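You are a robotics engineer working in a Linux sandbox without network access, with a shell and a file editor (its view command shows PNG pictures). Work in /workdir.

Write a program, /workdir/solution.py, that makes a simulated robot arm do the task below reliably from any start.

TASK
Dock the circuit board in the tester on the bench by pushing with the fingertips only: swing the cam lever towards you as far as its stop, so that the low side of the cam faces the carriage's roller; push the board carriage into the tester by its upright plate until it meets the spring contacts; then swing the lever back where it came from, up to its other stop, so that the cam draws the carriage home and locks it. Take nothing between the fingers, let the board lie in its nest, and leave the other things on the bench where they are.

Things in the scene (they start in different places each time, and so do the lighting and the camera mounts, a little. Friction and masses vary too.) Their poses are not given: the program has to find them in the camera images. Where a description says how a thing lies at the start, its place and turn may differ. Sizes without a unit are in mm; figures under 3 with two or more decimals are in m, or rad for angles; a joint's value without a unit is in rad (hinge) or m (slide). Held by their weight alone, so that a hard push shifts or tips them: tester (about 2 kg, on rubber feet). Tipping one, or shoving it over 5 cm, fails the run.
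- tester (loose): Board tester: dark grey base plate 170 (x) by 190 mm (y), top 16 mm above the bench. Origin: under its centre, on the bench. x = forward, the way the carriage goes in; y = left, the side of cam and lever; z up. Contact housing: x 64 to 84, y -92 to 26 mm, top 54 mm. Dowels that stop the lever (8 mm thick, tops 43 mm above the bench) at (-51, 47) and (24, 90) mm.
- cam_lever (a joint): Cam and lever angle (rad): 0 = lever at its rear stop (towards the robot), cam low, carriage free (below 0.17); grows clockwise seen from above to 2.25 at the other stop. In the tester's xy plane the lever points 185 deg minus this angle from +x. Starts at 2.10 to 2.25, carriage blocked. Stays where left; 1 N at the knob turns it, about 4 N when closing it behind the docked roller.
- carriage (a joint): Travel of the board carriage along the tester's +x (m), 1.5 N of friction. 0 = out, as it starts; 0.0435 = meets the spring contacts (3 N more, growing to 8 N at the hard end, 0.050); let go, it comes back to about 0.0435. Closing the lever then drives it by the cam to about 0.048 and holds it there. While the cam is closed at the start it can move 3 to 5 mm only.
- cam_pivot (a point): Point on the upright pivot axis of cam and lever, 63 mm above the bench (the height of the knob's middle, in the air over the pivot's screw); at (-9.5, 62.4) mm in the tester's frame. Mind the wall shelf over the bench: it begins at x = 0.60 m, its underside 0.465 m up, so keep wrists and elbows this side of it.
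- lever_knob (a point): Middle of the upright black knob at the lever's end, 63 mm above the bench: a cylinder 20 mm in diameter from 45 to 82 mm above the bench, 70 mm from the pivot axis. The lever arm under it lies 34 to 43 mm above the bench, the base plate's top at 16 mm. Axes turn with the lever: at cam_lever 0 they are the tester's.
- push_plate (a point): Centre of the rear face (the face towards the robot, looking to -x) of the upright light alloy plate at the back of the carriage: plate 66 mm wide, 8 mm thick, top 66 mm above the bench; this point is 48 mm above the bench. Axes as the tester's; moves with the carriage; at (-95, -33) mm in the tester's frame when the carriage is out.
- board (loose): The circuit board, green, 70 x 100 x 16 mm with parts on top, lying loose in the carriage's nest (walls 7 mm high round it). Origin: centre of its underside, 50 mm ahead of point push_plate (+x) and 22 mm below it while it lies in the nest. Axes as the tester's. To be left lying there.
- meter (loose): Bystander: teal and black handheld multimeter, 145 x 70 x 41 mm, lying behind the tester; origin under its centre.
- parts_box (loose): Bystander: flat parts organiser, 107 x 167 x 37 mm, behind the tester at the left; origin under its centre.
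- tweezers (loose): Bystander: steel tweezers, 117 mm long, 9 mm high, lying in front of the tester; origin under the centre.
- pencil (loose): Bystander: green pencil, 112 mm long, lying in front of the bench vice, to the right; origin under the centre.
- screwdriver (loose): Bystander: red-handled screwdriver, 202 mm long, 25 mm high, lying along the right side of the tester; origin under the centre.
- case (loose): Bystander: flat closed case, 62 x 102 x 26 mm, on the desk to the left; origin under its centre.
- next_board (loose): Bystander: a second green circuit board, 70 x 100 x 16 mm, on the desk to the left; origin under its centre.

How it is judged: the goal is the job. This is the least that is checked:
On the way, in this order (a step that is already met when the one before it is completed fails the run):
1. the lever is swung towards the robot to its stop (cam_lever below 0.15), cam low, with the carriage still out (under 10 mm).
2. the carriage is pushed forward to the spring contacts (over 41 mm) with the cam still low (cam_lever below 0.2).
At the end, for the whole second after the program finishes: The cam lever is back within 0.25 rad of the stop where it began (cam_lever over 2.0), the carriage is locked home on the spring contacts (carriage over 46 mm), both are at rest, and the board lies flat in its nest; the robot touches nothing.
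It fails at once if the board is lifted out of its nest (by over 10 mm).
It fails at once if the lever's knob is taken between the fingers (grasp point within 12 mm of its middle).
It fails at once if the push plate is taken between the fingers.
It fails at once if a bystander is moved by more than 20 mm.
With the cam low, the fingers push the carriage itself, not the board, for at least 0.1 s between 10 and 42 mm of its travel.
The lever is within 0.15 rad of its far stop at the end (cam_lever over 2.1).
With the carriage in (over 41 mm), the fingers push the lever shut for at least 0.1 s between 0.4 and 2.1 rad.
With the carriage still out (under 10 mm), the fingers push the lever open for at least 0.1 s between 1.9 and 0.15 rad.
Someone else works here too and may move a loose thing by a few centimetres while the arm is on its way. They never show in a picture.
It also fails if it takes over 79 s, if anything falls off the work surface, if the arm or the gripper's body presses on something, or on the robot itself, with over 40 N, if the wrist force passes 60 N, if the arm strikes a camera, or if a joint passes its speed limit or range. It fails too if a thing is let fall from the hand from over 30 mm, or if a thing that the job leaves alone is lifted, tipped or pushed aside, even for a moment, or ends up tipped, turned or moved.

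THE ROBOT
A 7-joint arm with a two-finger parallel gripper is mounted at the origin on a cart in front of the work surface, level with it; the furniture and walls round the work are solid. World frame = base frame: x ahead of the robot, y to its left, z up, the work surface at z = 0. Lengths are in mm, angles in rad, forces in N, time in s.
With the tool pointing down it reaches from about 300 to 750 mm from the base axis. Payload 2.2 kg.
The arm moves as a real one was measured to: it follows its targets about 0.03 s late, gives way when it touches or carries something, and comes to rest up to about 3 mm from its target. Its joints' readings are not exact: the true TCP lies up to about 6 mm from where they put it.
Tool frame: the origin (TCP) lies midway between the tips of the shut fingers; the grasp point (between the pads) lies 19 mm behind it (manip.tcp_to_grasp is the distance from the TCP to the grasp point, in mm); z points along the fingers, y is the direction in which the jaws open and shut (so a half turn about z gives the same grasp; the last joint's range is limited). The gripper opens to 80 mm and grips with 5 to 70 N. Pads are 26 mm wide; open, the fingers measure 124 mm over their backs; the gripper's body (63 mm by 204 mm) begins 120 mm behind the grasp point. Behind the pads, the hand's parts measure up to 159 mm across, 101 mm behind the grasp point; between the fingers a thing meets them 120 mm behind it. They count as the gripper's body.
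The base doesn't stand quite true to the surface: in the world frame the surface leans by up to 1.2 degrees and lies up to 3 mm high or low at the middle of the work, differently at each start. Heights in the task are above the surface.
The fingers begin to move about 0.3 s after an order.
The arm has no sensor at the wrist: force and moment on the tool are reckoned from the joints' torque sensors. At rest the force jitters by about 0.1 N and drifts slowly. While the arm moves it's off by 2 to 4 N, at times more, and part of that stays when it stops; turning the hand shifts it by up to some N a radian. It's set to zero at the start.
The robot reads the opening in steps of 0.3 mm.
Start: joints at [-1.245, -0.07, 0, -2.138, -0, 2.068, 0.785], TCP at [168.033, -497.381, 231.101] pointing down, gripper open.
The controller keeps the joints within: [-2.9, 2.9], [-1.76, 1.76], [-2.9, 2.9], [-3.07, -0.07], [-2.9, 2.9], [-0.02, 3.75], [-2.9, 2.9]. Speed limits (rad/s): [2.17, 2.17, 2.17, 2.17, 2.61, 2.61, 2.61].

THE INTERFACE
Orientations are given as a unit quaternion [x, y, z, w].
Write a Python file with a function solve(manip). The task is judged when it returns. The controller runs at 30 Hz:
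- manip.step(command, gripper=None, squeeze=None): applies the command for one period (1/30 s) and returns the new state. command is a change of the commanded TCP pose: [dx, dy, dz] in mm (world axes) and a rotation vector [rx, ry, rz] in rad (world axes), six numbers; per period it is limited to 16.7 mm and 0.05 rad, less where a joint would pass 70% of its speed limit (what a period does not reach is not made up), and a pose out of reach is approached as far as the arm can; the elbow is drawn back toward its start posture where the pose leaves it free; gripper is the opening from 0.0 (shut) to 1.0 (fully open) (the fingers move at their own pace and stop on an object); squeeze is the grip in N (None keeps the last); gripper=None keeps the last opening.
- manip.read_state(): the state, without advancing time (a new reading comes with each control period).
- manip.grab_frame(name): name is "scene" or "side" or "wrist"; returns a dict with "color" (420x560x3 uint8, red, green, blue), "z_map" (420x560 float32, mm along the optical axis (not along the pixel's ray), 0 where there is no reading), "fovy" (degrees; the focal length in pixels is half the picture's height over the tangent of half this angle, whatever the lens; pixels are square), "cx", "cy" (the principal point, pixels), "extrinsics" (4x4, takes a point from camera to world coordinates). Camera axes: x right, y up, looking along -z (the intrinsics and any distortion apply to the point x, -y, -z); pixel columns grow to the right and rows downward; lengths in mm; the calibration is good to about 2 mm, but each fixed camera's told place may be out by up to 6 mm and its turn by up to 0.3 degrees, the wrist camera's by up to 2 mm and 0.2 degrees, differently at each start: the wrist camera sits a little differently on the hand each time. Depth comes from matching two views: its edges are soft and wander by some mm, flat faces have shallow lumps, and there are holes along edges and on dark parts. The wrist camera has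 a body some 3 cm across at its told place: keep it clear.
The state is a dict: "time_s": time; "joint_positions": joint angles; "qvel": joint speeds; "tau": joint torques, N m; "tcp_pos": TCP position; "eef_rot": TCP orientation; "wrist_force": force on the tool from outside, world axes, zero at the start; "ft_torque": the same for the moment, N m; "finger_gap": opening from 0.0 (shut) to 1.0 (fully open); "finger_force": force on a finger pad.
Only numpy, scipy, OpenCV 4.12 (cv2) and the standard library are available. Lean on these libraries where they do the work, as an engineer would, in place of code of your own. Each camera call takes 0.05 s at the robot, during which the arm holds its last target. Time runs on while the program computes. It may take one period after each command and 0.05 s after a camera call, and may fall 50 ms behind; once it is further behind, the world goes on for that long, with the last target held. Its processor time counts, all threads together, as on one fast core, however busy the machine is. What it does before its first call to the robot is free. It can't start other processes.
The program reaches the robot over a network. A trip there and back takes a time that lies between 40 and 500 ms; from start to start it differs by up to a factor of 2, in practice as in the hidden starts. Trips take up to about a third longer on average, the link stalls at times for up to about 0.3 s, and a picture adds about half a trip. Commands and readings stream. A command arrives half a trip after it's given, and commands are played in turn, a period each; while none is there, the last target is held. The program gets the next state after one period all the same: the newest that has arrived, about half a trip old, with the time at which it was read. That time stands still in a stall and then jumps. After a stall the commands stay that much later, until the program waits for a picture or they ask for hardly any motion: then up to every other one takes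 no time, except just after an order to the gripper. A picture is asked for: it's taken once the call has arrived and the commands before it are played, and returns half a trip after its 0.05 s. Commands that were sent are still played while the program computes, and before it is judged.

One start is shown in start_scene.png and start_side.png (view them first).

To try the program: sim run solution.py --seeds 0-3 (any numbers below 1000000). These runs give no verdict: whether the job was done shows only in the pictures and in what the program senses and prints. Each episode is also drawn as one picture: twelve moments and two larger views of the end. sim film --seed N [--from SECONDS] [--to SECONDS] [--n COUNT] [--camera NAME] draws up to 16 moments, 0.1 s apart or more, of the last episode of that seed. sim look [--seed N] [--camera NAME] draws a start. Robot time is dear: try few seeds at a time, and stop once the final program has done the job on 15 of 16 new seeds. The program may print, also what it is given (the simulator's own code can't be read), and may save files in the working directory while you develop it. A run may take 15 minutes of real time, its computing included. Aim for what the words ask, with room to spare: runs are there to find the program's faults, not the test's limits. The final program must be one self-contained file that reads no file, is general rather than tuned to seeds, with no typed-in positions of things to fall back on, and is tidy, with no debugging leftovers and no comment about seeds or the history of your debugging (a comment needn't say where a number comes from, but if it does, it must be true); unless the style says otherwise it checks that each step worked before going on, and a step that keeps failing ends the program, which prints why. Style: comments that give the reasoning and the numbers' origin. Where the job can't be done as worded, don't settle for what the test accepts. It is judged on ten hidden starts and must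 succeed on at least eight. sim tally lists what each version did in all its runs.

View /workdir/start_scene.png

View /workdir/start_side.png

```bash
cd /workdir; ls -la; sim --help; sim run --help; sim look --help; sim film --help; nproc; python3 -c "import numpy, scipy, cv2; print(numpy.__version__, scipy.__version__)"; python3 -c "import matplotlib"
```

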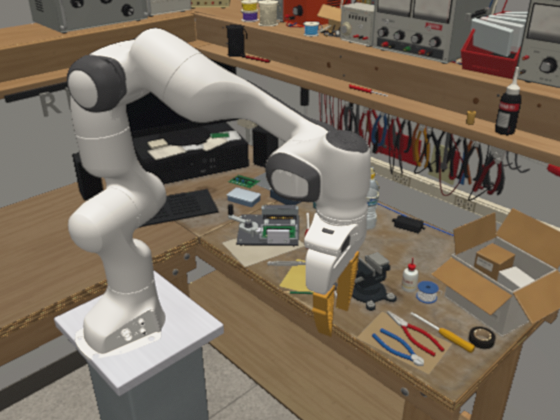

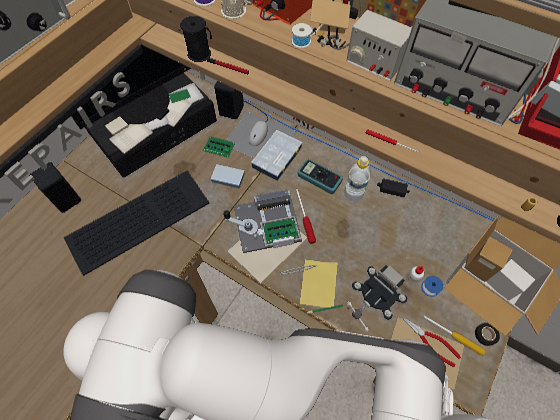

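```text
total 720
drwxr-xr-x  3 agent agent   4096 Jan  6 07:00 .
drwxr-xr-x 23 root  root    4096 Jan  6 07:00 ..
drwxr-xr-x  2 agent agent   4096 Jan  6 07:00 pics
-rw-r--r--  1 agent agent 328266 Jan  1  1970 start_scene.png
-rw-r--r--  1 agent agent 393214 Jan  1  1970 start_side.png
usage: sim [-h] {run,look,film,tally} ...

positional arguments:
  {run,look,film,tally}

options:
  -h, --help            show this help message and exit
usage: sim run [-h] [--seeds SEEDS] [--film] program

positional arguments:
  program

options:
  -h, --help     show this help message and exit
  --seeds SEEDS
  --film
usage: sim look [-h] [--seed SEED] [--camera CAMERA]

options:
  -h, --help       show this help message and exit
  --seed SEED
  --camera CAMERA
usage: sim film [-h] [--seed SEED] [--from START] [--to STOP] [--n N]
                [--camera CAMERA]

options:
  -h, --help       show this help message and exit
  --seed SEED
  --from START
  --to STOP
  --n N
  --camera CAMERA
4
2.3.5 1.16.1
Traceback (most recent call last):
  File "<string>", line 1, in <module>
    import matplotlib
ModuleNotFoundError: No module named 'matplotlib'
```

```bash
cd /workdir; mkdir -p dev; cat > dev/p0.py <<'E'
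import numpy as np, pickle, time
def solve(m):
    s=m.read_state(); print(s)
    print([a for a in dir(m) if not a.startswith('_')], m.tcp_to_grasp)
    out={}
    for n in ['scene','side','wrist']:
        out[n]=m.grab_frame(n); print(n,{k:v for k,v in out[n].items() if k not in('color','z_map')}, m.read_state()['time_s'])
    out['s']=s
    pickle.dump(out,open('/workdir/dev/f0_%d.pkl'%(int(time.time()*1000)%10**8),'wb'))
E
sim run dev/p0.py --seeds 0-2; ls dev pics; sim look --seed 1 --camera side; sim look --seed 1 --camera wrist
```

```text
seed 0: ran (1.7 s)
  peaks (forces smoothed over 0.04 s; joint_speed as a share of its limit): {'wrist_N': 0.05, 'joint_speed': 0.0}
  printed:
    {'time_s': 0.0, 'joint_positions': array([-1.24500690e+00, -7.03000261e-02,  1.34872081e-05, -2.14011384e+00,
            2.37027854e-05,  2.06800633e+00,  7.85013375e-01]), 'qvel': array([-0.0008316 , -0.00025422, -0.00045307, -0.00029614,  0.00023468,
            0.00083927,  0.00042488]), 'tau': array([ -0.15917939, -28.1965697 ,  -0.12538925,  23.63864419,
             0.54574096,   2.70921816,   0.15653109]), 'tcp_pos': array([ 167.78204574, -496.61177305,  230.22706757]), 'eef_rot': array([ 8.12417705e-01, -5.83075172e-01, -7.28431708e-04, -5.35009049e-04]), 'wrist_force': array([0., 0., 0.]), 'ft_torque': array([-0.00430042, -0.00278167, -0.00646852]), 'finger_force': 0.0, 'finger_gap': 1.0002484472049689}
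    ['IKError', 'grab_frame', 'read_state', 'step', 'tcp_to_grasp'] 18.9
    scene {'fovy': 40.32138887236219, 'cx': 272.179737179292, 'cy': 206.73215134798943, 'extrinsics': array([[ 7.24583455e-01,  3.55726724e-01, -5.90285791e-01,
            -5.00807912e+02],
           [-6.88190182e-01,  3.27404890e-01, -6.47456803e-01,
            -1.08199254e+03],
           [-3.70552326e-02,  8.75365373e-01,  4.82039805e-01,
             9.41423937e+02],
           [ 0.00000000e+00,  0.00000000e+00,  0.00000000e+00,
             1.00000000e+00]])} 0.1167
    side {'fovy': 53.357882643214374, 'cx': 274.5023040514056, 'cy': 200.74516253024353, 'extrinsics': array([[ 5.27205127e-01,  7.28610147e-01, -4.37243648e-01,
            -4.31239430e+00],
           [-8.49402644e-01,  4.37418818e-01, -2.95262470e-01,
            -2.98379924e+02],
           [-2.38726315e-02,  5.27059799e-01,  8.49492829e-01,
             1.18549865e+03],
           [ 0.00000000e+00,  0.00000000e+00,  0.00000000e+00,
             1.00000000e+00]])} 0.2417
    wrist {'fovy': 48.422717071673276, 'cx': 281.82725793394303, 'cy': 206.05784297477126, 'extrinsics': array([[-9.47293527e-01,  3.11851611e-01,  7.33726578e-02,
             1.85447211e+02],
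           [-3.20363676e-01, -9.21071830e-01, -2.21345429e-01,
            -5.63946863e+02],
           [-1.44544052e-03, -2.33185027e-01,  9.72431311e-01,
             4.15888767e+02],
           [ 0.00000000e+00,  0.00000000e+00,  0.00000000e+00,
             1.00000000e+00]])} 0.3667
seed 1: ran (1.75 s)
  peaks (forces smoothed over 0.04 s; joint_speed as a share of its limit): {'wrist_N': 0.05, 'joint_speed': 0.0}
  printed:
    {'time_s': 0.0, 'joint_positions': array([-1.24499841e+00, -7.02876845e-02,  7.27854034e-06, -2.14011924e+00,
            2.86332820e-05,  2.06802980e+00,  7.84996564e-01]), 'qvel': array([-6.50483113e-04, -8.89878569e-04,  1.59763752e-03,  6.45758404e-05,
            5.13133001e-04,  6.77979572e-04,  6.01806656e-04]), 'tau': array([  0.3944232 , -28.29327171,   0.48093474,  23.67806107,
             0.62041371,   2.72248474,   0.1544639 ]), 'tcp_pos': array([ 167.78552175, -496.61458306,  230.22014217]), 'eef_rot': array([ 8.12422590e-01, -5.83068369e-01, -7.24712632e-04, -5.35281981e-04]), 'wrist_force': array([0., 0., 0.]), 'ft_torque': array([ 0.0063832 , -0.01460446,  0.00432088]), 'finger_force': 0.0, 'finger_gap': 1.0002484472049689}
    ['IKError', 'grab_frame', 'read_state', 'step', 'tcp_to_grasp'] 18.9
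    scene {'fovy': 40.32138887236219, 'cx': 272.179737179292, 'cy': 206.73215134798943, 'extrinsics': array([[ 7.31256395e-01,  3.48711824e-01, -5.86228751e-01,
            -4.69005269e+02],
           [-6.81941996e-01,  3.55097994e-01, -6.39422027e-01,
            -1.05200328e+03],
           [-1.48053677e-02,  8.67355451e-01,  4.97468917e-01,
             9.72801722e+02],
           [ 0.00000000e+00,  0.00000000e+00,  0.00000000e+00,
             1.00000000e+00]])} 0.1167
    side {'fovy': 53.357882643214374, 'cx': 274.5023040514056, 'cy': 200.74516253024353, 'extrinsics': array([[ 5.34557977e-01,  7.42290849e-01, -4.04044632e-01,
             3.29906462e+01],
           [-8.45035708e-01,  4.62246774e-01, -2.68779781e-01,
            -2.78836671e+02],
           [-1.27444441e-02,  4.85110518e-01,  8.74359974e-01,
             1.21971656e+03],
           [ 0.00000000e+00,  0.00000000e+00,  0.00000000e+00,
             1.00000000e+00]])} 0.25
    wrist {'fovy': 48.422717071673276, 'cx': 281.82725793394303, 'cy': 206.05784297477126, 'extrinsics': array([[-9.47291977e-01,  3.11856406e-01,  7.33722823e-02,
             1.85450121e+02],
           [-3.20368250e-01, -9.21070091e-01, -2.21346045e-01,
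            -5.63947094e+02],
           [-1.44716730e-03, -2.33185482e-01,  9.72431199e-01,
             4.15886828e+02],
           [ 0.00000000e+00,  0.00000000e+00,  0.00000000e+00,
             1.00000000e+00]])} 0.4167
seed 2: ran (1.8 s)
  peaks (forces smoothed over 0.04 s; joint_speed as a share of its limit): {'wrist_N': 0.04, 'joint_speed': 0.0}
  printed:
    {'time_s': 0.0, 'joint_positions': array([-1.24498741e+00, -7.02929547e-02,  7.06803423e-06, -2.14011512e+00,
            1.62201552e-05,  2.06803570e+00,  7.85002269e-01]), 'qvel': array([ 4.71209719e-04, -3.06626676e-05,  7.78574063e-05, -9.01867039e-04,
            8.38803048e-05,  2.23155543e-04,  1.98689612e-04]), 'tau': array([ -0.288926  , -28.15279933,  -0.33426404,  23.64653245,
             0.56325882,   2.71710457,   0.07815255]), 'tcp_pos': array([ 167.78947172, -496.61761071,  230.22533446]), 'eef_rot': array([ 8.12425808e-01, -5.83063897e-01, -7.21679192e-04, -5.26393778e-04]), 'wrist_force': array([0., 0., 0.]), 'ft_torque': array([ 0.00160759,  0.00838688, -0.00456781]), 'finger_force': 0.0, 'finger_gap': 1.0002484472049689}
    ['IKError', 'grab_frame', 'read_state', 'step', 'tcp_to_grasp'] 18.9
    scene {'fovy': 40.32138887236219, 'cx': 272.179737179292, 'cy': 206.73215134798943, 'extrinsics': array([[ 7.34585484e-01,  3.28312419e-01, -5.93797207e-01,
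            -5.09146958e+02],
           [-6.78505158e-01,  3.50455316e-01, -6.45609651e-01,
            -1.08491871e+03],
           [-3.86227870e-03,  8.77149946e-01,  4.80201057e-01,
             9.39273296e+02],
           [ 0.00000000e+00,  0.00000000e+00,  0.00000000e+00,
             1.00000000e+00]])} 0.2167
    side {'fovy': 53.357882643214374, 'cx': 274.5023040514056, 'cy': 200.74516253024353, 'extrinsics': array([[ 5.58160997e-01,  7.05038504e-01, -4.37466581e-01,
             1.37091898e+01],
           [-8.29445000e-01,  4.60232545e-01, -3.16554886e-01,
            -3.01889342e+02],
           [-2.18470251e-02,  5.39543059e-01,  8.41674519e-01,
             1.19720631e+03],
           [ 0.00000000e+00,  0.00000000e+00,  0.00000000e+00,
             1.00000000e+00]])} 0.35
    wrist {'fovy': 48.422717071673276, 'cx': 281.82725793394303, 'cy': 206.05784297477126, 'extrinsics': array([[-9.47293637e-01,  3.11851197e-01,  7.33729993e-02,
             1.85446874e+02],
           [-3.20363354e-01, -9.21072101e-01, -2.21344768e-01,
            -5.63948748e+02],
           [-1.44480801e-03, -2.33184510e-01,  9.72431436e-01,
             4.15886058e+02],
           [ 0.00000000e+00,  0.00000000e+00,  0.00000000e+00,
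             1.00000000e+00]])} 0.475
3 run
dev:
f0_18862320.pkl
f0_18862825.pkl
f0_18863053.pkl
p0.py

pics:
picture: /workdir/pics/look_1.png
picture: /workdir/pics/look_2.png
```

```bash
cd /workdir; cat > dev/u.py <<'E'
import numpy as np, pickle, cv2, glob
def cloud(f):
    z=f['z_map'];H,W=z.shape;fl=H/2/np.tan(np.radians(f['fovy'])/2)
    u,v=np.meshgrid(np.arange(W),np.arange(H))
    P=np.stack([(u-f['cx'])/fl*z,-(v-f['cy'])/fl*z,-z],-1)
    E=f['extrinsics'];return P@E[:3,:3].T+E[:3,3]
def zc(z,lo,hi,ok):
    im=cv2.applyColorMap(np.clip((z-lo)/(hi-lo)*255,0,255).astype(np.uint8),cv2.COLORMAP_TURBO);im[~ok]=0;return im
E
cat > dev/v0.py <<'E'
from u import *
rows=[]
for p in sorted(glob.glob('f0_*')):
    d=pickle.load(open(p,'rb'));f=d['side'];P=cloud(f)
    a=f['color'][130:310,170:370,::-1];b=zc(P[...,2],-10,90,f['z_map']>0)[130:310,170:370]
    rows.append(np.vstack([cv2.resize(x,None,fx=3,fy=3,interpolation=cv2.INTER_CUBIC) for x in(a,b)]))
    print(P[225,265],P[180,358],P[290,380])
cv2.imwrite('a.png',np.hstack(rows))
cv2.imwrite('b.png',d['wrist']['color'][...,::-1])
E
cd dev; python3 v0.py
```

View /workdir/dev/a.png

View /workdir/dev/b.png

```text
[ 5.40551077e+02  1.21804398e+02 -2.82398086e-01] [765.74636814 -78.22415251 142.18533835] [ 510.46510788 -291.57414433   79.63562799]
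[499.98378533  82.42480828  27.31969172] [ 741.28861531 -108.6492949   118.6485422 ] [ 466.50622665 -312.65589144   86.46522289]
[488.70376412  62.3713373   40.97908103] [ 744.66770507 -119.14811795  111.54536498] [ 467.54360047 -328.24532209   99.01948812]
```

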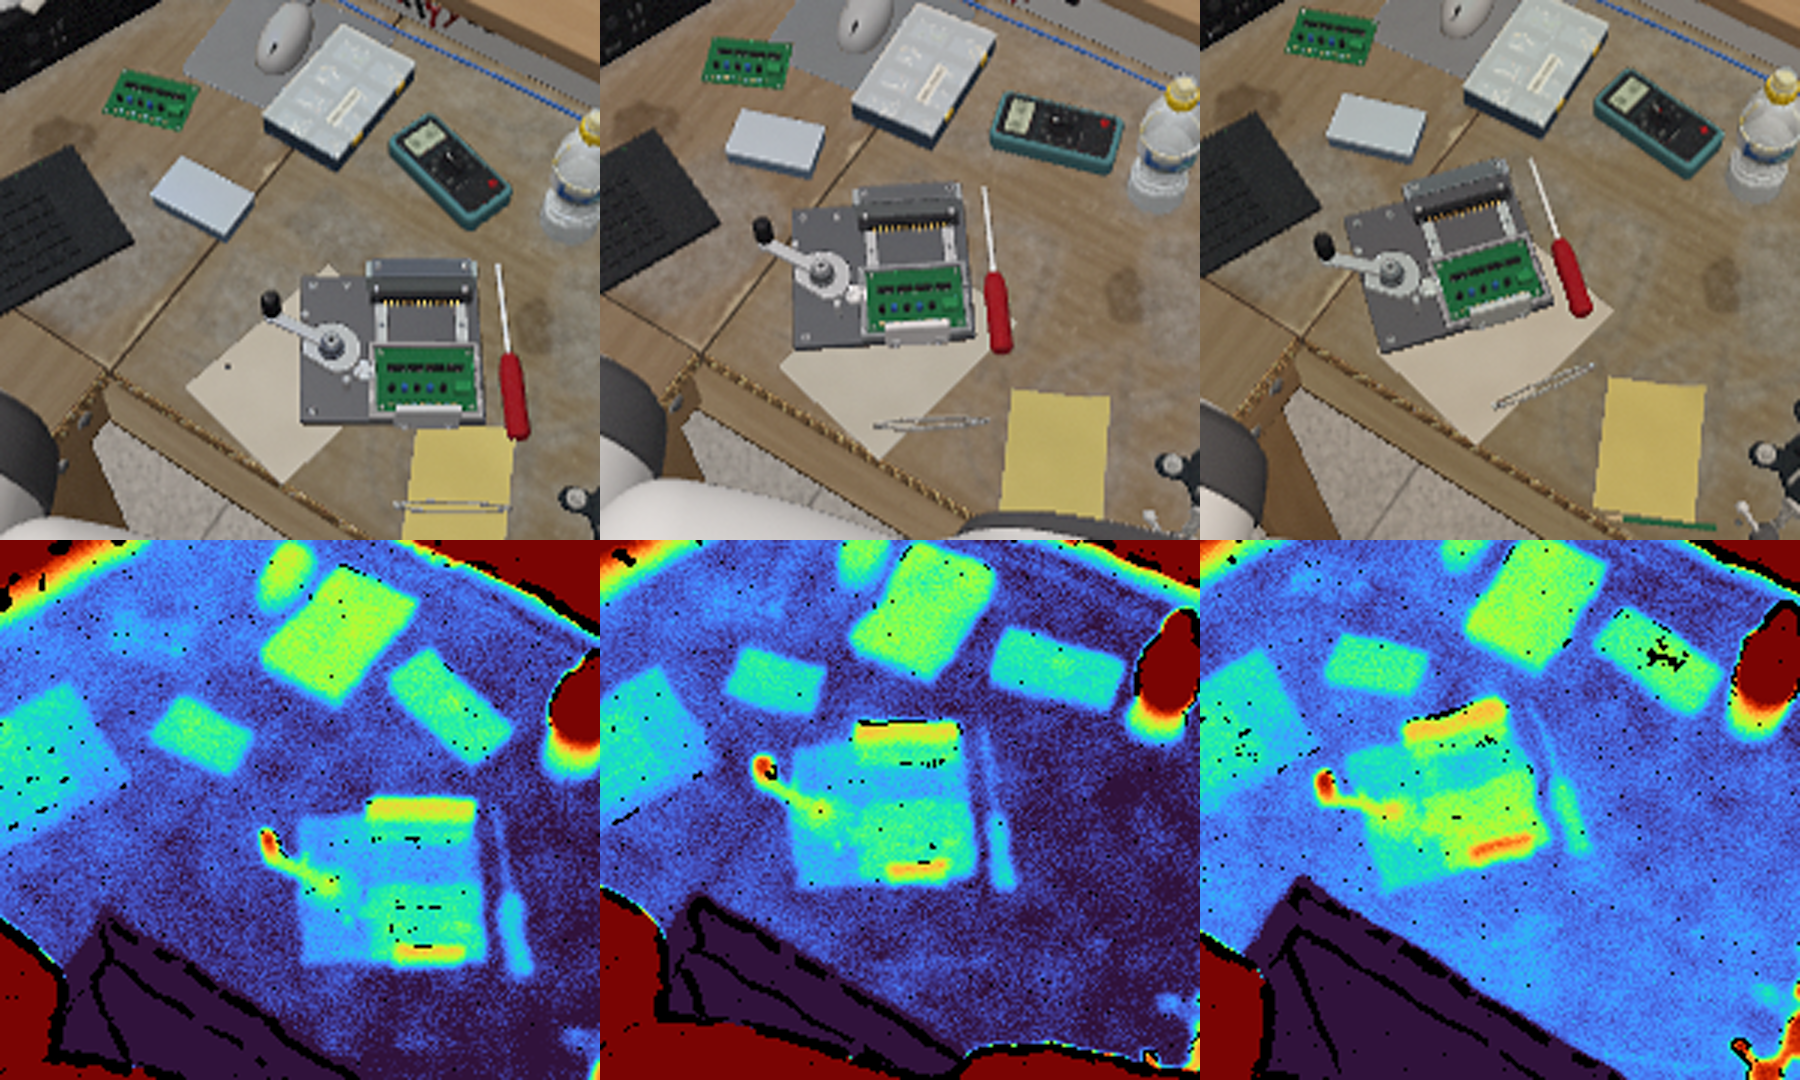

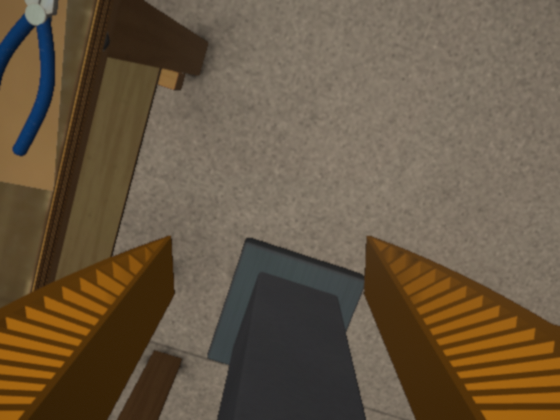

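```bash
cd /workdir/dev; cat >> u.py <<'E'
from scipy.spatial.transform import Rotation as R
def fk(q):
    a=[0,0,0,82.5,-82.5,0,88];d=[333,0,316,0,384,0,0];al=[0,-1,1,1,-1,1,1]
    T=np.eye(4);out=[]
    for i in range(7):
        A=al[i]*np.pi/2;c,s=np.cos(q[i]),np.sin(q[i]);ca,sa=np.cos(A),np.sin(A)
        T=T@np.array([[c,-s,0,a[i]],[s*ca,c*ca,-sa,-d[i]*sa],[s*sa,c*sa,ca,d[i]*ca],[0,0,0,1]]);out.append(T)
    return out
E
cat > v1.py <<'E'
from u import *
np.set_printoptions(precision=2,suppress=True)
d=pickle.load(open(sorted(glob.glob('f0_*'))[0],'rb'));s=d['s']
for T in fk(s['joint_positions']):print(T[:3,3])
Rt=R.from_quat(s['eef_rot']).as_matrix();E=d['wrist']['extrinsics']
print('cam in tool',Rt.T@(E[:3,3]-s['tcp_pos']),Rt.T@E[:3,:3])
f=d['wrist'];P=(cloud(f)-s['tcp_pos'])@Rt
cv2.imwrite('b.png',zc(f['z_map'],50,400,f['z_map']>0))
ok=(f['z_map']>0)&(f['z_map']<250)
print(f['z_map'][ok].min())
Q=P[ok]
for z in range(-80,10,5):
    k=(Q[:,2]>z)&(Q[:,2]<z+5)&(Q[:,1]>0)
    if k.sum():print(z,k.sum(),np.percentile(Q[k,0],[2,50,98]),np.percentile(Q[k,1],[2,50,98]))
E
python3 v1.py
```

View /workdir/dev/b.png

```text
[  0.   0. 333.]
[  0.   0. 333.]
[ -7.1   21.03 648.22]
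[ 19.24 -56.94 654.01]
[ 139.8  -413.78  542.68]
[ 139.8  -413.78  542.68]
[ 167.96 -497.15  542.52]
cam in tool [  69.11    4.82 -185.78] [[ 0.    0.97  0.23]
 [ 1.   -0.    0.  ]
 [ 0.    0.23 -0.97]]
84.001396
-80 1714 [-10.93  10.81  12.35] [40.49 49.53 72.73]
-75 1582 [-10.92  10.74  12.31] [40.51 51.22 71.73]
-70 1385 [-10.9   10.6   12.29] [40.5  50.99 71.64]
-65 1185 [-11.65  10.49  12.35] [40.36 48.77 69.77]
-60 945 [-12.71  10.29  12.14] [40.43 47.36 69.87]
-55 858 [-12.64   9.94  12.04] [40.4  46.43 69.3 ]
-50 796 [-11.82   9.73  12.01] [40.41 48.58 69.86]
-45 646 [-12.47   9.38  12.18] [40.33 45.22 70.18]
-40 560 [-14.83   9.21  12.09] [40.38 47.62 65.94]
-35 531 [-13.16   8.99  11.83] [40.4  45.2  64.29]
-30 428 [-12.04   8.58  11.91] [40.39 42.85 73.11]
-25 382 [-15.98   8.72  11.99] [40.33 42.18 64.28]
-20 380 [-13.64   8.72  11.98] [40.17 44.83 66.19]
-15 249 [-17.4    6.25  12.26] [40.01 41.06 79.59]
-10 184 [-16.19   6.04  12.32] [39.97 41.24 76.07]
-5 64 [-21.74   1.37  11.63] [40.43 41.89 76.18]
0 36 [-17.43   0.37  10.04] [41.41 42.72 78.64]
5 20 [-26.72  -2.68   8.7 ] [42.66 43.66 79.18]
```

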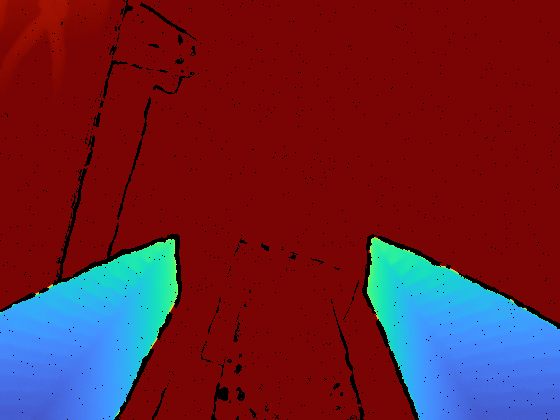

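```bash
cd /workdir/dev; cat > core0.py <<'E'
import numpy as np, cv2, pickle, time
from scipy.spatial.transform import Rotation as R
def cloud(f):
    z=f['z_map'];H,W=z.shape;fl=H/2/np.tan(np.radians(f['fovy'])/2)
    u,v=np.meshgrid(np.arange(W),np.arange(H))
    P=np.stack([(u-f['cx'])/fl*z,-(v-f['cy'])/fl*z,-z],-1)
    E=f['extrinsics'];return P@E[:3,:3].T+E[:3,3]
def plane(P):
    Q=P[np.abs(P[:,2])<25][::5];A=np.c_[Q[:,:2],np.ones(len(Q))];c=np.array([0,0,np.median(Q[:,2])])
    for t in(12,8,5,4,3,3):
        k=np.abs(A@c-Q[:,2])<t;c=np.linalg.lstsq(A[k],Q[k,2],rcond=None)[0]
    return c
def model(x,y):
    h=np.zeros_like(x)
    def box(a,b,c,d,z):h[(x>a)&(x<b)&(y>c)&(y<d)]=z
    box(-85,85,-95,95,16);box(64,84,-92,26,54);box(-87,-5,-88,22,31);box(-95,-87,-66,0,60)
    h[np.hypot(x+9.5,y-62.4)<22]=38
    return h
def coarse(f):
    P=cloud(f)[f['z_map']>0];P=P[(P[:,0]>250)&(P[:,0]<850)&(np.abs(P[:,1])<400)&(P[:,2]>-30)&(P[:,2]<120)]
    c=plane(P);h=P[:,2]-P[:,:2]@c[:2]-c[2]
    g=4;i=((P[:,0]-250)/g).astype(int);j=((P[:,1]+400)/g).astype(int)
    S=np.zeros((150,200),np.float32);N=S.copy();np.add.at(S,(i,j),np.clip(h,0,70));np.add.at(N,(i,j),1)
    Hm=cv2.GaussianBlur(S,(0,0),.8)/(cv2.GaussianBlur(N,(0,0),.8)+1e-3)
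    a=np.arange(-34,35)*g*1.;X,Y=np.meshgrid(a,a,indexing='ij');best=[]
    for yaw in np.radians(np.arange(-40,100,3)):
        x=X*np.cos(yaw)+Y*np.sin(yaw);y=-X*np.sin(yaw)+Y*np.cos(yaw)
        T=cv2.GaussianBlur(model(x,y).astype(np.float32),(0,0),1);M=((abs(x)<105)&(abs(y)<107)).astype(np.float32)
        r=cv2.matchTemplate(Hm,T,cv2.TM_SQDIFF,mask=M)/M.sum();k=np.unravel_index(r.argmin(),r.shape)
        best.append((np.sqrt(r[k]),250+(k[0]+34.5)*g,-400+(k[1]+34.5)*g,yaw))
    return min(best),c
def tool(yaw,lean=0):
    return R.from_rotvec([0,-lean,0])*R.from_rotvec([0,0,yaw])*R.from_rotvec([np.pi,0,0])
class Arm:
    def __init__(s,m):
        s.m=m;s.s=m.read_state();s.p=s.s['tcp_pos'].copy();s.r=R.from_quat(s.s['eef_rot']);s.log=[]
    def to(s,p,r,g=None):
        s.s=s.m.step(np.r_[p-s.p,(r*s.r.inv()).as_rotvec()],gripper=g);s.p=np.array(p,float);s.r=r
        s.log.append(np.r_[s.s['time_s'],s.p,s.s['tcp_pos'],s.s['wrist_force'],(R.from_quat(s.s['eef_rot'])*r.inv()).as_rotvec(),s.s['joint_positions']])
    def move(s,p,r,v=250,w=1.0,g=None):
        p0,r0=s.p,s.r;d=(r*r0.inv()).as_rotvec();T=max(np.linalg.norm(p-p0)/v,np.linalg.norm(d)/w,.2)*1.57;n=int(T*30)+1
        for k in range(1,n+1):
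            u=(1-np.cos(np.pi*k/n))/2;s.to(p0+(p-p0)*u,R.from_rotvec(d*u)*r0,g)
    def wait(s,t):
        for _ in range(int(t*30)):s.to(s.p,s.r)
E
cat > v2.py <<'E'
from core0 import *
import glob
for p in sorted(glob.glob('f0_*')):
    d=pickle.load(open(p,'rb'));t=time.time();print(coarse(d['side']),time.time()-t)
E
python3 v2.py
cat core0.py > p1.py; cat >> p1.py <<'E'
def solve(m):
    np.set_printoptions(precision=2,suppress=True)
    A=Arm(m);f=m.grab_frame('side');(e,x,y,yaw),c=coarse(f);print(e,x,y,np.degrees(yaw),c)
    def W(a,b,z):return np.array([x+a*np.cos(yaw)-b*np.sin(yaw),y+a*np.sin(yaw)+b*np.cos(yaw),z])
    out=[]
    for p,r in[(W(-90,10,190),tool(yaw,.2)),(W(-70,20,120),tool(yaw,.2)),(W(-120,-33,100),tool(yaw,0)),(W(-77,25,110),tool(yaw+1.66,0))]:
        A.move(p,r,v=350,g=0);A.wait(.3);w=m.grab_frame('wrist');A.wait(.1);out.append(dict(wrist=w,side=m.grab_frame('side'),s=A.s));print(A.s['time_s'],A.s['tcp_pos']-p,A.s['wrist_force'],A.s['joint_positions'],A.s['finger_gap'])
    pickle.dump((out,(x,y,yaw,c),np.array(A.log)),open('/workdir/dev/f1_%d.pkl'%(int(time.time()*1000)%10**8),'wb'))
E
cd ..; sim run dev/p1.py --seeds 0-1
cd dev; cat > v3.py <<'E'
from u import *
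for n,p in enumerate(sorted(glob.glob('f1_*'))):
    out,_,_=pickle.load(open(p,'rb'))
    cv2.imwrite('a%d.png'%n,np.vstack([np.hstack([o['wrist']['color'][...,::-1],zc(cloud(o['wrist'])[...,2],-10,90,o['wrist']['z_map']>0),o['side']['color'][...,::-1]]) for o in out]))
E
python3 v3.py
```

View /workdir/dev/a0.png

```text
((np.float32(8.505714), np.float64(540.0), np.float64(-10.0), np.float64(0.6108652381980153)), array([ 6.82427339e-03,  1.83570738e-02, -8.84766746e+00])) 1.2033436298370361
((np.float32(9.141993), np.float64(528.0), np.float64(110.0), np.float64(0.6108652381980153)), array([-2.21737198e-03,  1.44532172e-02, -4.38446790e+00])) 0.7743170261383057
((np.float32(7.848685), np.float64(504.0), np.float64(126.0), np.float64(0.8726646259971648)), array([-1.67136562e-02, -1.57198489e-03,  1.31474845e+01])) 0.9494917392730713
seed 0: ran (10.89 s, 0.32 s of it while the program computed)
  peaks (forces smoothed over 0.04 s; joint_speed as a share of its limit): {'wrist_N': 5.99, 'joint_speed': 0.53}
  printed:
    8.890081 528.0 106.0 38.0 [-0.    0.01 -4.69]
    4.05 [-0.68 -1.17  0.56] [-9.66 -7.81 -2.45] [-0.13 -0.41  0.27 -2.64  0.13  2.44  0.17] 0.0075776397515527946
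    5.0667 [-0.46 -1.36 -0.42] [-8.94 -8.58 -1.66] [-0.08 -0.21  0.27 -2.68  0.04  2.67  0.28] 0.0075776397515527946
    6.1 [-0.94 -1.66  0.31] [-9.23 -6.6  -1.34] [-0.1  -0.08  0.11 -2.53  0.02  2.45  0.12] 0.0075776397515527946
    9.4083 [ 0.85 -0.79 -0.12] [ -0.6  -14.54  -0.24] [ 0.12 -0.09  0.04 -2.51  0.01  2.42 -1.37] 0.0075776397515527946
seed 1: ran (11.26 s, 0.25 s of it while the program computed)
  peaks (forces smoothed over 0.04 s; joint_speed as a share of its limit): {'wrist_N': 6.44, 'joint_speed': 0.49}
  printed:
    7.6594114 504.0 126.0 50.0 [-0.02 -0.   14.34]
    4.2917 [-0.67 -1.21  0.57] [-2.13 10.21 -0.56] [-0.08 -0.44  0.24 -2.67  0.11  2.44 -0.02] 0.0075776397515527946
    5.3417 [-0.43 -1.33 -0.18] [-1.62  9.71  1.09] [-0.03 -0.26  0.25 -2.72  0.05  2.67  0.09] 0.0075776397515527946
    6.4167 [-0.7  -1.69  0.11] [-1.62  9.53 -0.27] [-0.07 -0.09  0.09 -2.54  0.02  2.45 -0.07] 0.0075776397515527946
    9.7667 [ 1.7  -0.59 -0.07] [-7.34  6.12  0.59] [ 0.16 -0.13  0.02 -2.55  0.01  2.42 -1.56] 0.0075776397515527946
seed 0 drawn, picture: /workdir/pics/film_5_0.png
seed 1 drawn, picture: /workdir/pics/film_5_1.png
2 run
```

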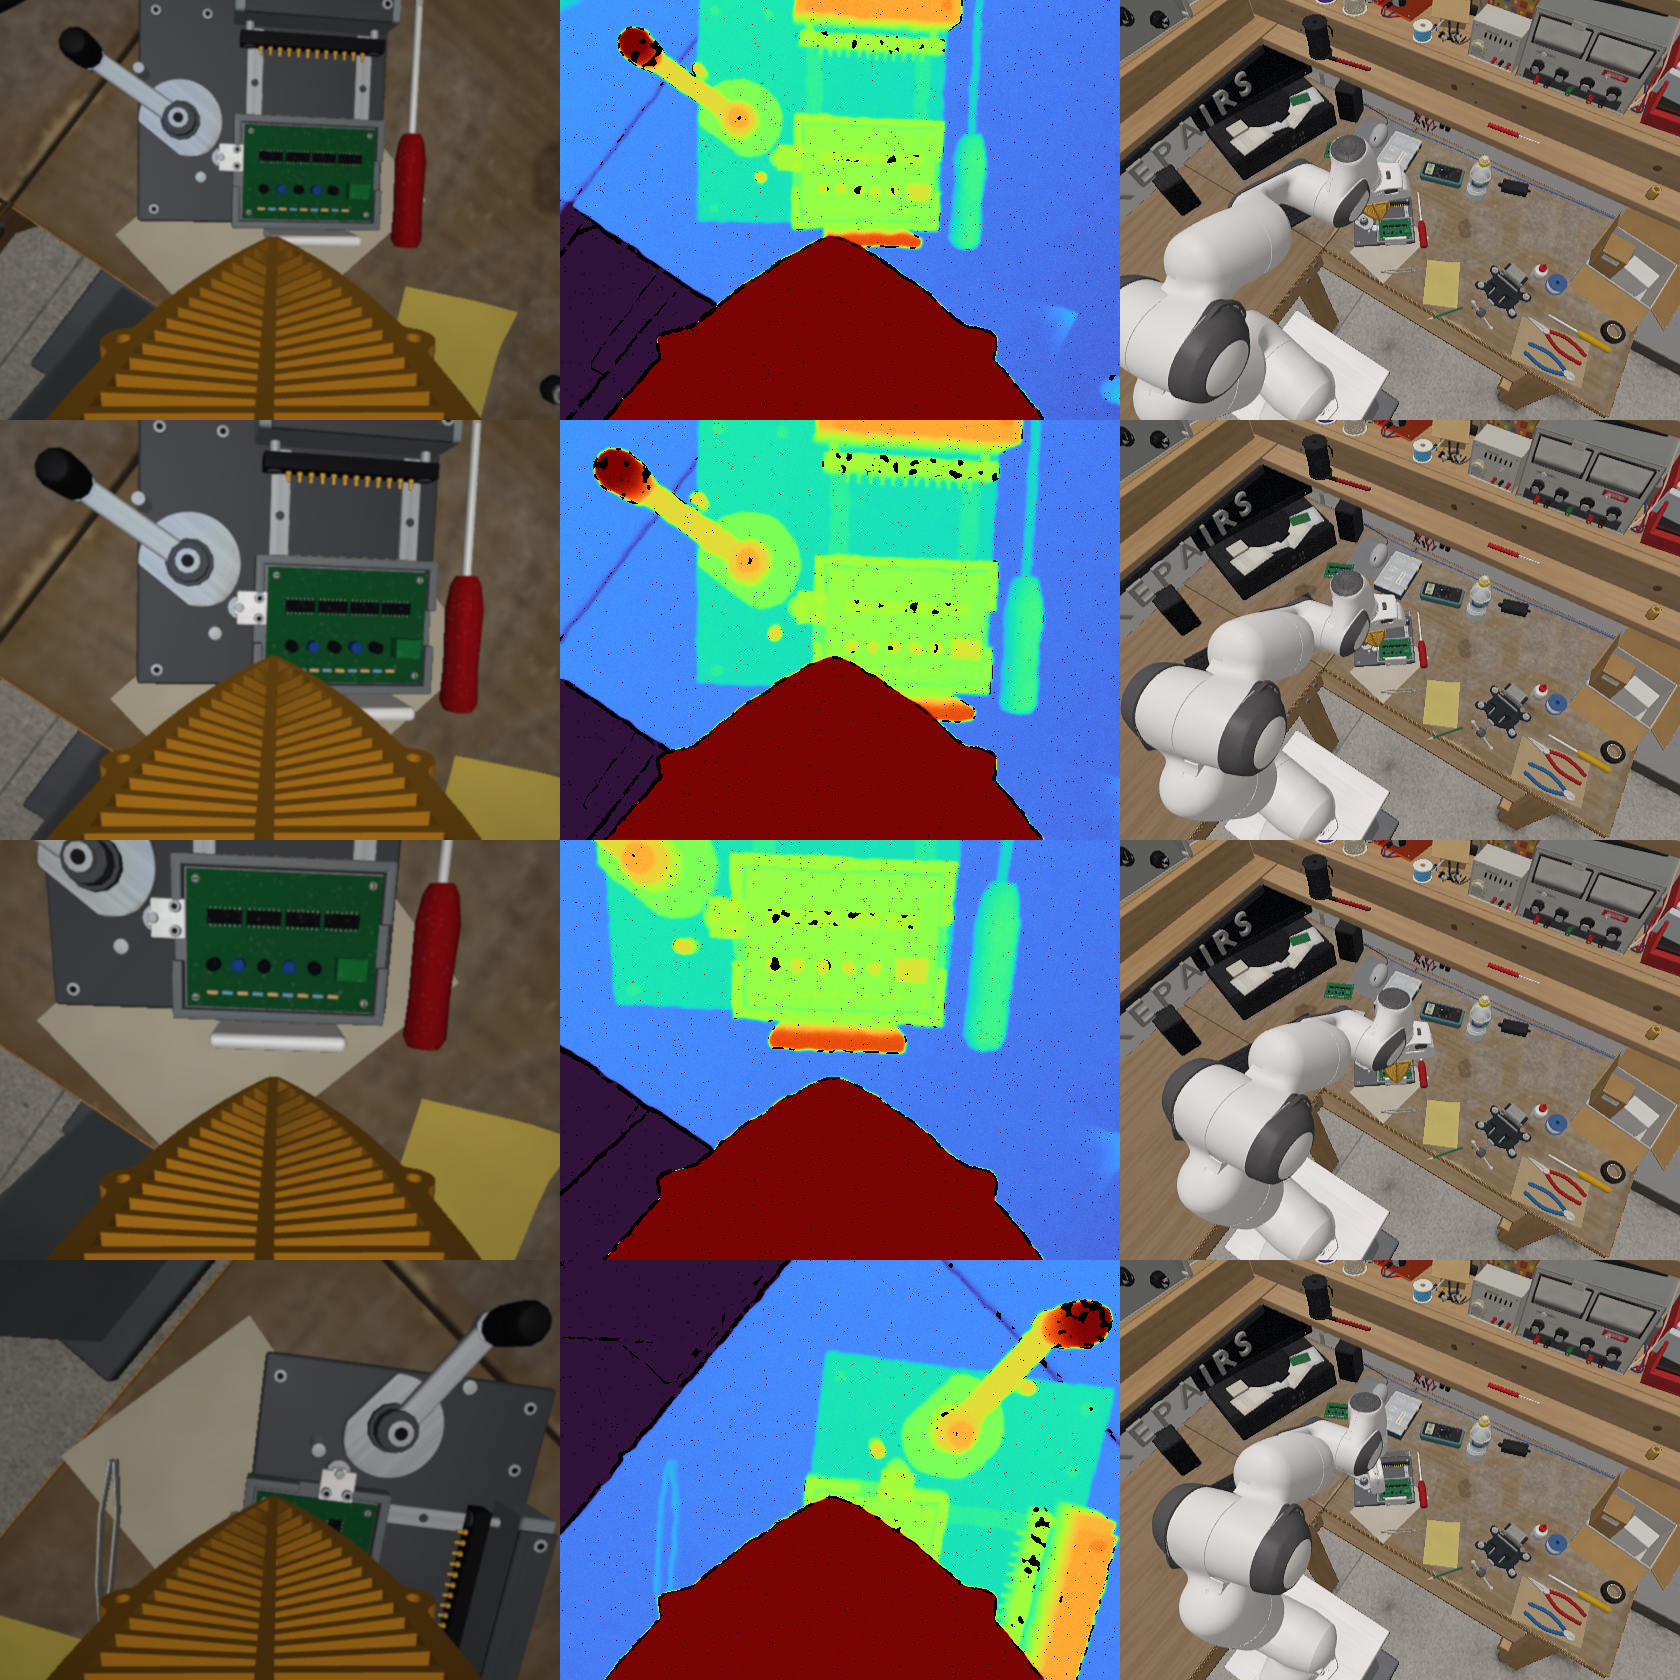

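```bash
cd /workdir/dev; cat > v4.py <<'E'
from u import *
from core0 import plane
out,(x,y,yaw,c),log=pickle.load(open(sorted(glob.glob('f1_*'))[0],'rb'))
ims=[];cs=[]
for o in out:
    f=o['wrist'];ok=f['z_map']>0;P=cloud(f)[ok];C=f['color'][ok]
    Q=P[(P[:,2]>-20)&(P[:,2]<10)];c=plane(Q);print(c,c@[x,y,1])
    h=P[:,2]-P[:,:2]@c[:2]-c[2];d=P[:,:2]-[x,y]+np.outer(h,c[:2]);a=d@[np.cos(yaw),np.sin(yaw)];b=d@[-np.sin(yaw),np.cos(yaw)]
    k=(h>-8)&(h<88)&(abs(a)<120)&(b>-110)&(b<140);order=np.argsort(h[k])
    im=np.zeros((960,1000,3),np.uint8);ci=im.copy()
    col=zc(h[k][order][:,None],0,85,np.ones((k.sum(),1),bool))[:,0]
    for aa,bb,cc,c2 in zip(a[k][order],b[k][order],col,C[k][order]):
        i,j=int((120-aa)*4),int((140-bb)*4);im[max(i-2,0):i+2,max(j-2,0):j+2]=cc;ci[max(i-2,0):i+2,max(j-2,0):j+2]=np.clip(c2[::-1]*1.5,0,255)
    for I in(im,ci):
      for t in range(-120,141,20):
        cv2.line(I,(0,(120-t)*4),(1000,(120-t)*4),(255,255,255),1);cv2.line(I,((140-t)*4,0),((140-t)*4,960),(255,255,255),1)
        cv2.putText(I,str(t),(0,(120-t)*4),0,.5,(255,255,255));cv2.putText(I,str(t),((140-t)*4,12),0,.5,(255,255,255))
    ims.append(im);cs.append(ci)
    for n,(p,q) in dict(base=(30,50),mid=(20,-30),board=(-20,-30),rail=(15,7),cam=(-10,45),hub=(-10,66),arm=(10,93),conn=(52,-30),hous=(74,-30),plate=(-90,-30),roller=(-36,27),wall=(-8,-30)).items():
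        kk=k&(np.hypot(a-p,b-q)<3)
        if kk.any():print(n,np.percentile(h[kk],[10,50,90]).round(1),end='; ')
    print()
cv2.imwrite('a.png',np.vstack([np.hstack([ims[0],cs[0]]),np.hstack([ims[2]|ims[3]*(ims[2].sum(2,keepdims=True)==0).astype(np.uint8),ims[1]])]))
E
python3 v4.py
```

View /workdir/dev/a.png

View /workdir/pics/film_5_0.png

```text
[-1.19596762e-03  1.28489884e-02  6.28021540e+00] 7.01073726420542
base [15.5 16.4 17.4]; mid [15.5 16.5 17.6]; board [28.5 30.9 32.3]; rail [19.5 20.6 21.4]; cam [27.4 28.8 32.3]; hub [44.9 46.6 50.2]; arm [42.1 43.1 43.9]; conn [17.9 36.4 52.2]; plate [28.3 30.4 33.3]; roller [31.9 33.1 34.1]; wall [15.5 16.5 18.9]; 
[-1.49571625e-03  1.23727044e-02  6.25489471e+00] 6.776663194893928
base [15.9 16.6 17.5]; mid [15.5 16.6 17.4]; board [28.  31.  32.4]; rail [19.5 20.4 21.5]; cam [27.7 28.8 33.4]; hub [44.  45.1 48.3]; arm [42.3 43.1 43.9]; conn [16.6 22.  52.6]; plate [29.  31.6 69.2]; roller [32.3 33.3 34.4]; wall [15.8 16.5 18.4]; 
[-1.97805653e-03  1.28275275e-02  6.87217492e+00] 7.187478984050055
board [28.7 31.  32.4]; cam [28.  29.8 34.6]; hub [43.6 46.3 49.7]; plate [28.6 31.7 33.5]; roller [32.5 33.5 34.2]; wall [15.6 16.9 21.4]; 
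[-1.55948993e-03  7.36816575e-03  7.02406413e+00] 6.981679019860995
base [15.6 16.3 17.5]; mid [15.4 16.  17. ]; rail [19.3 20.  20.7]; cam [28.2 29.6 37.9]; hub [44.1 45.6 50. ]; arm [-0.3 42.  43.1]; conn [23.  24.6 29.1]; hous [51.8 52.6 53.6]; roller [32.5 33.2 34. ];
```

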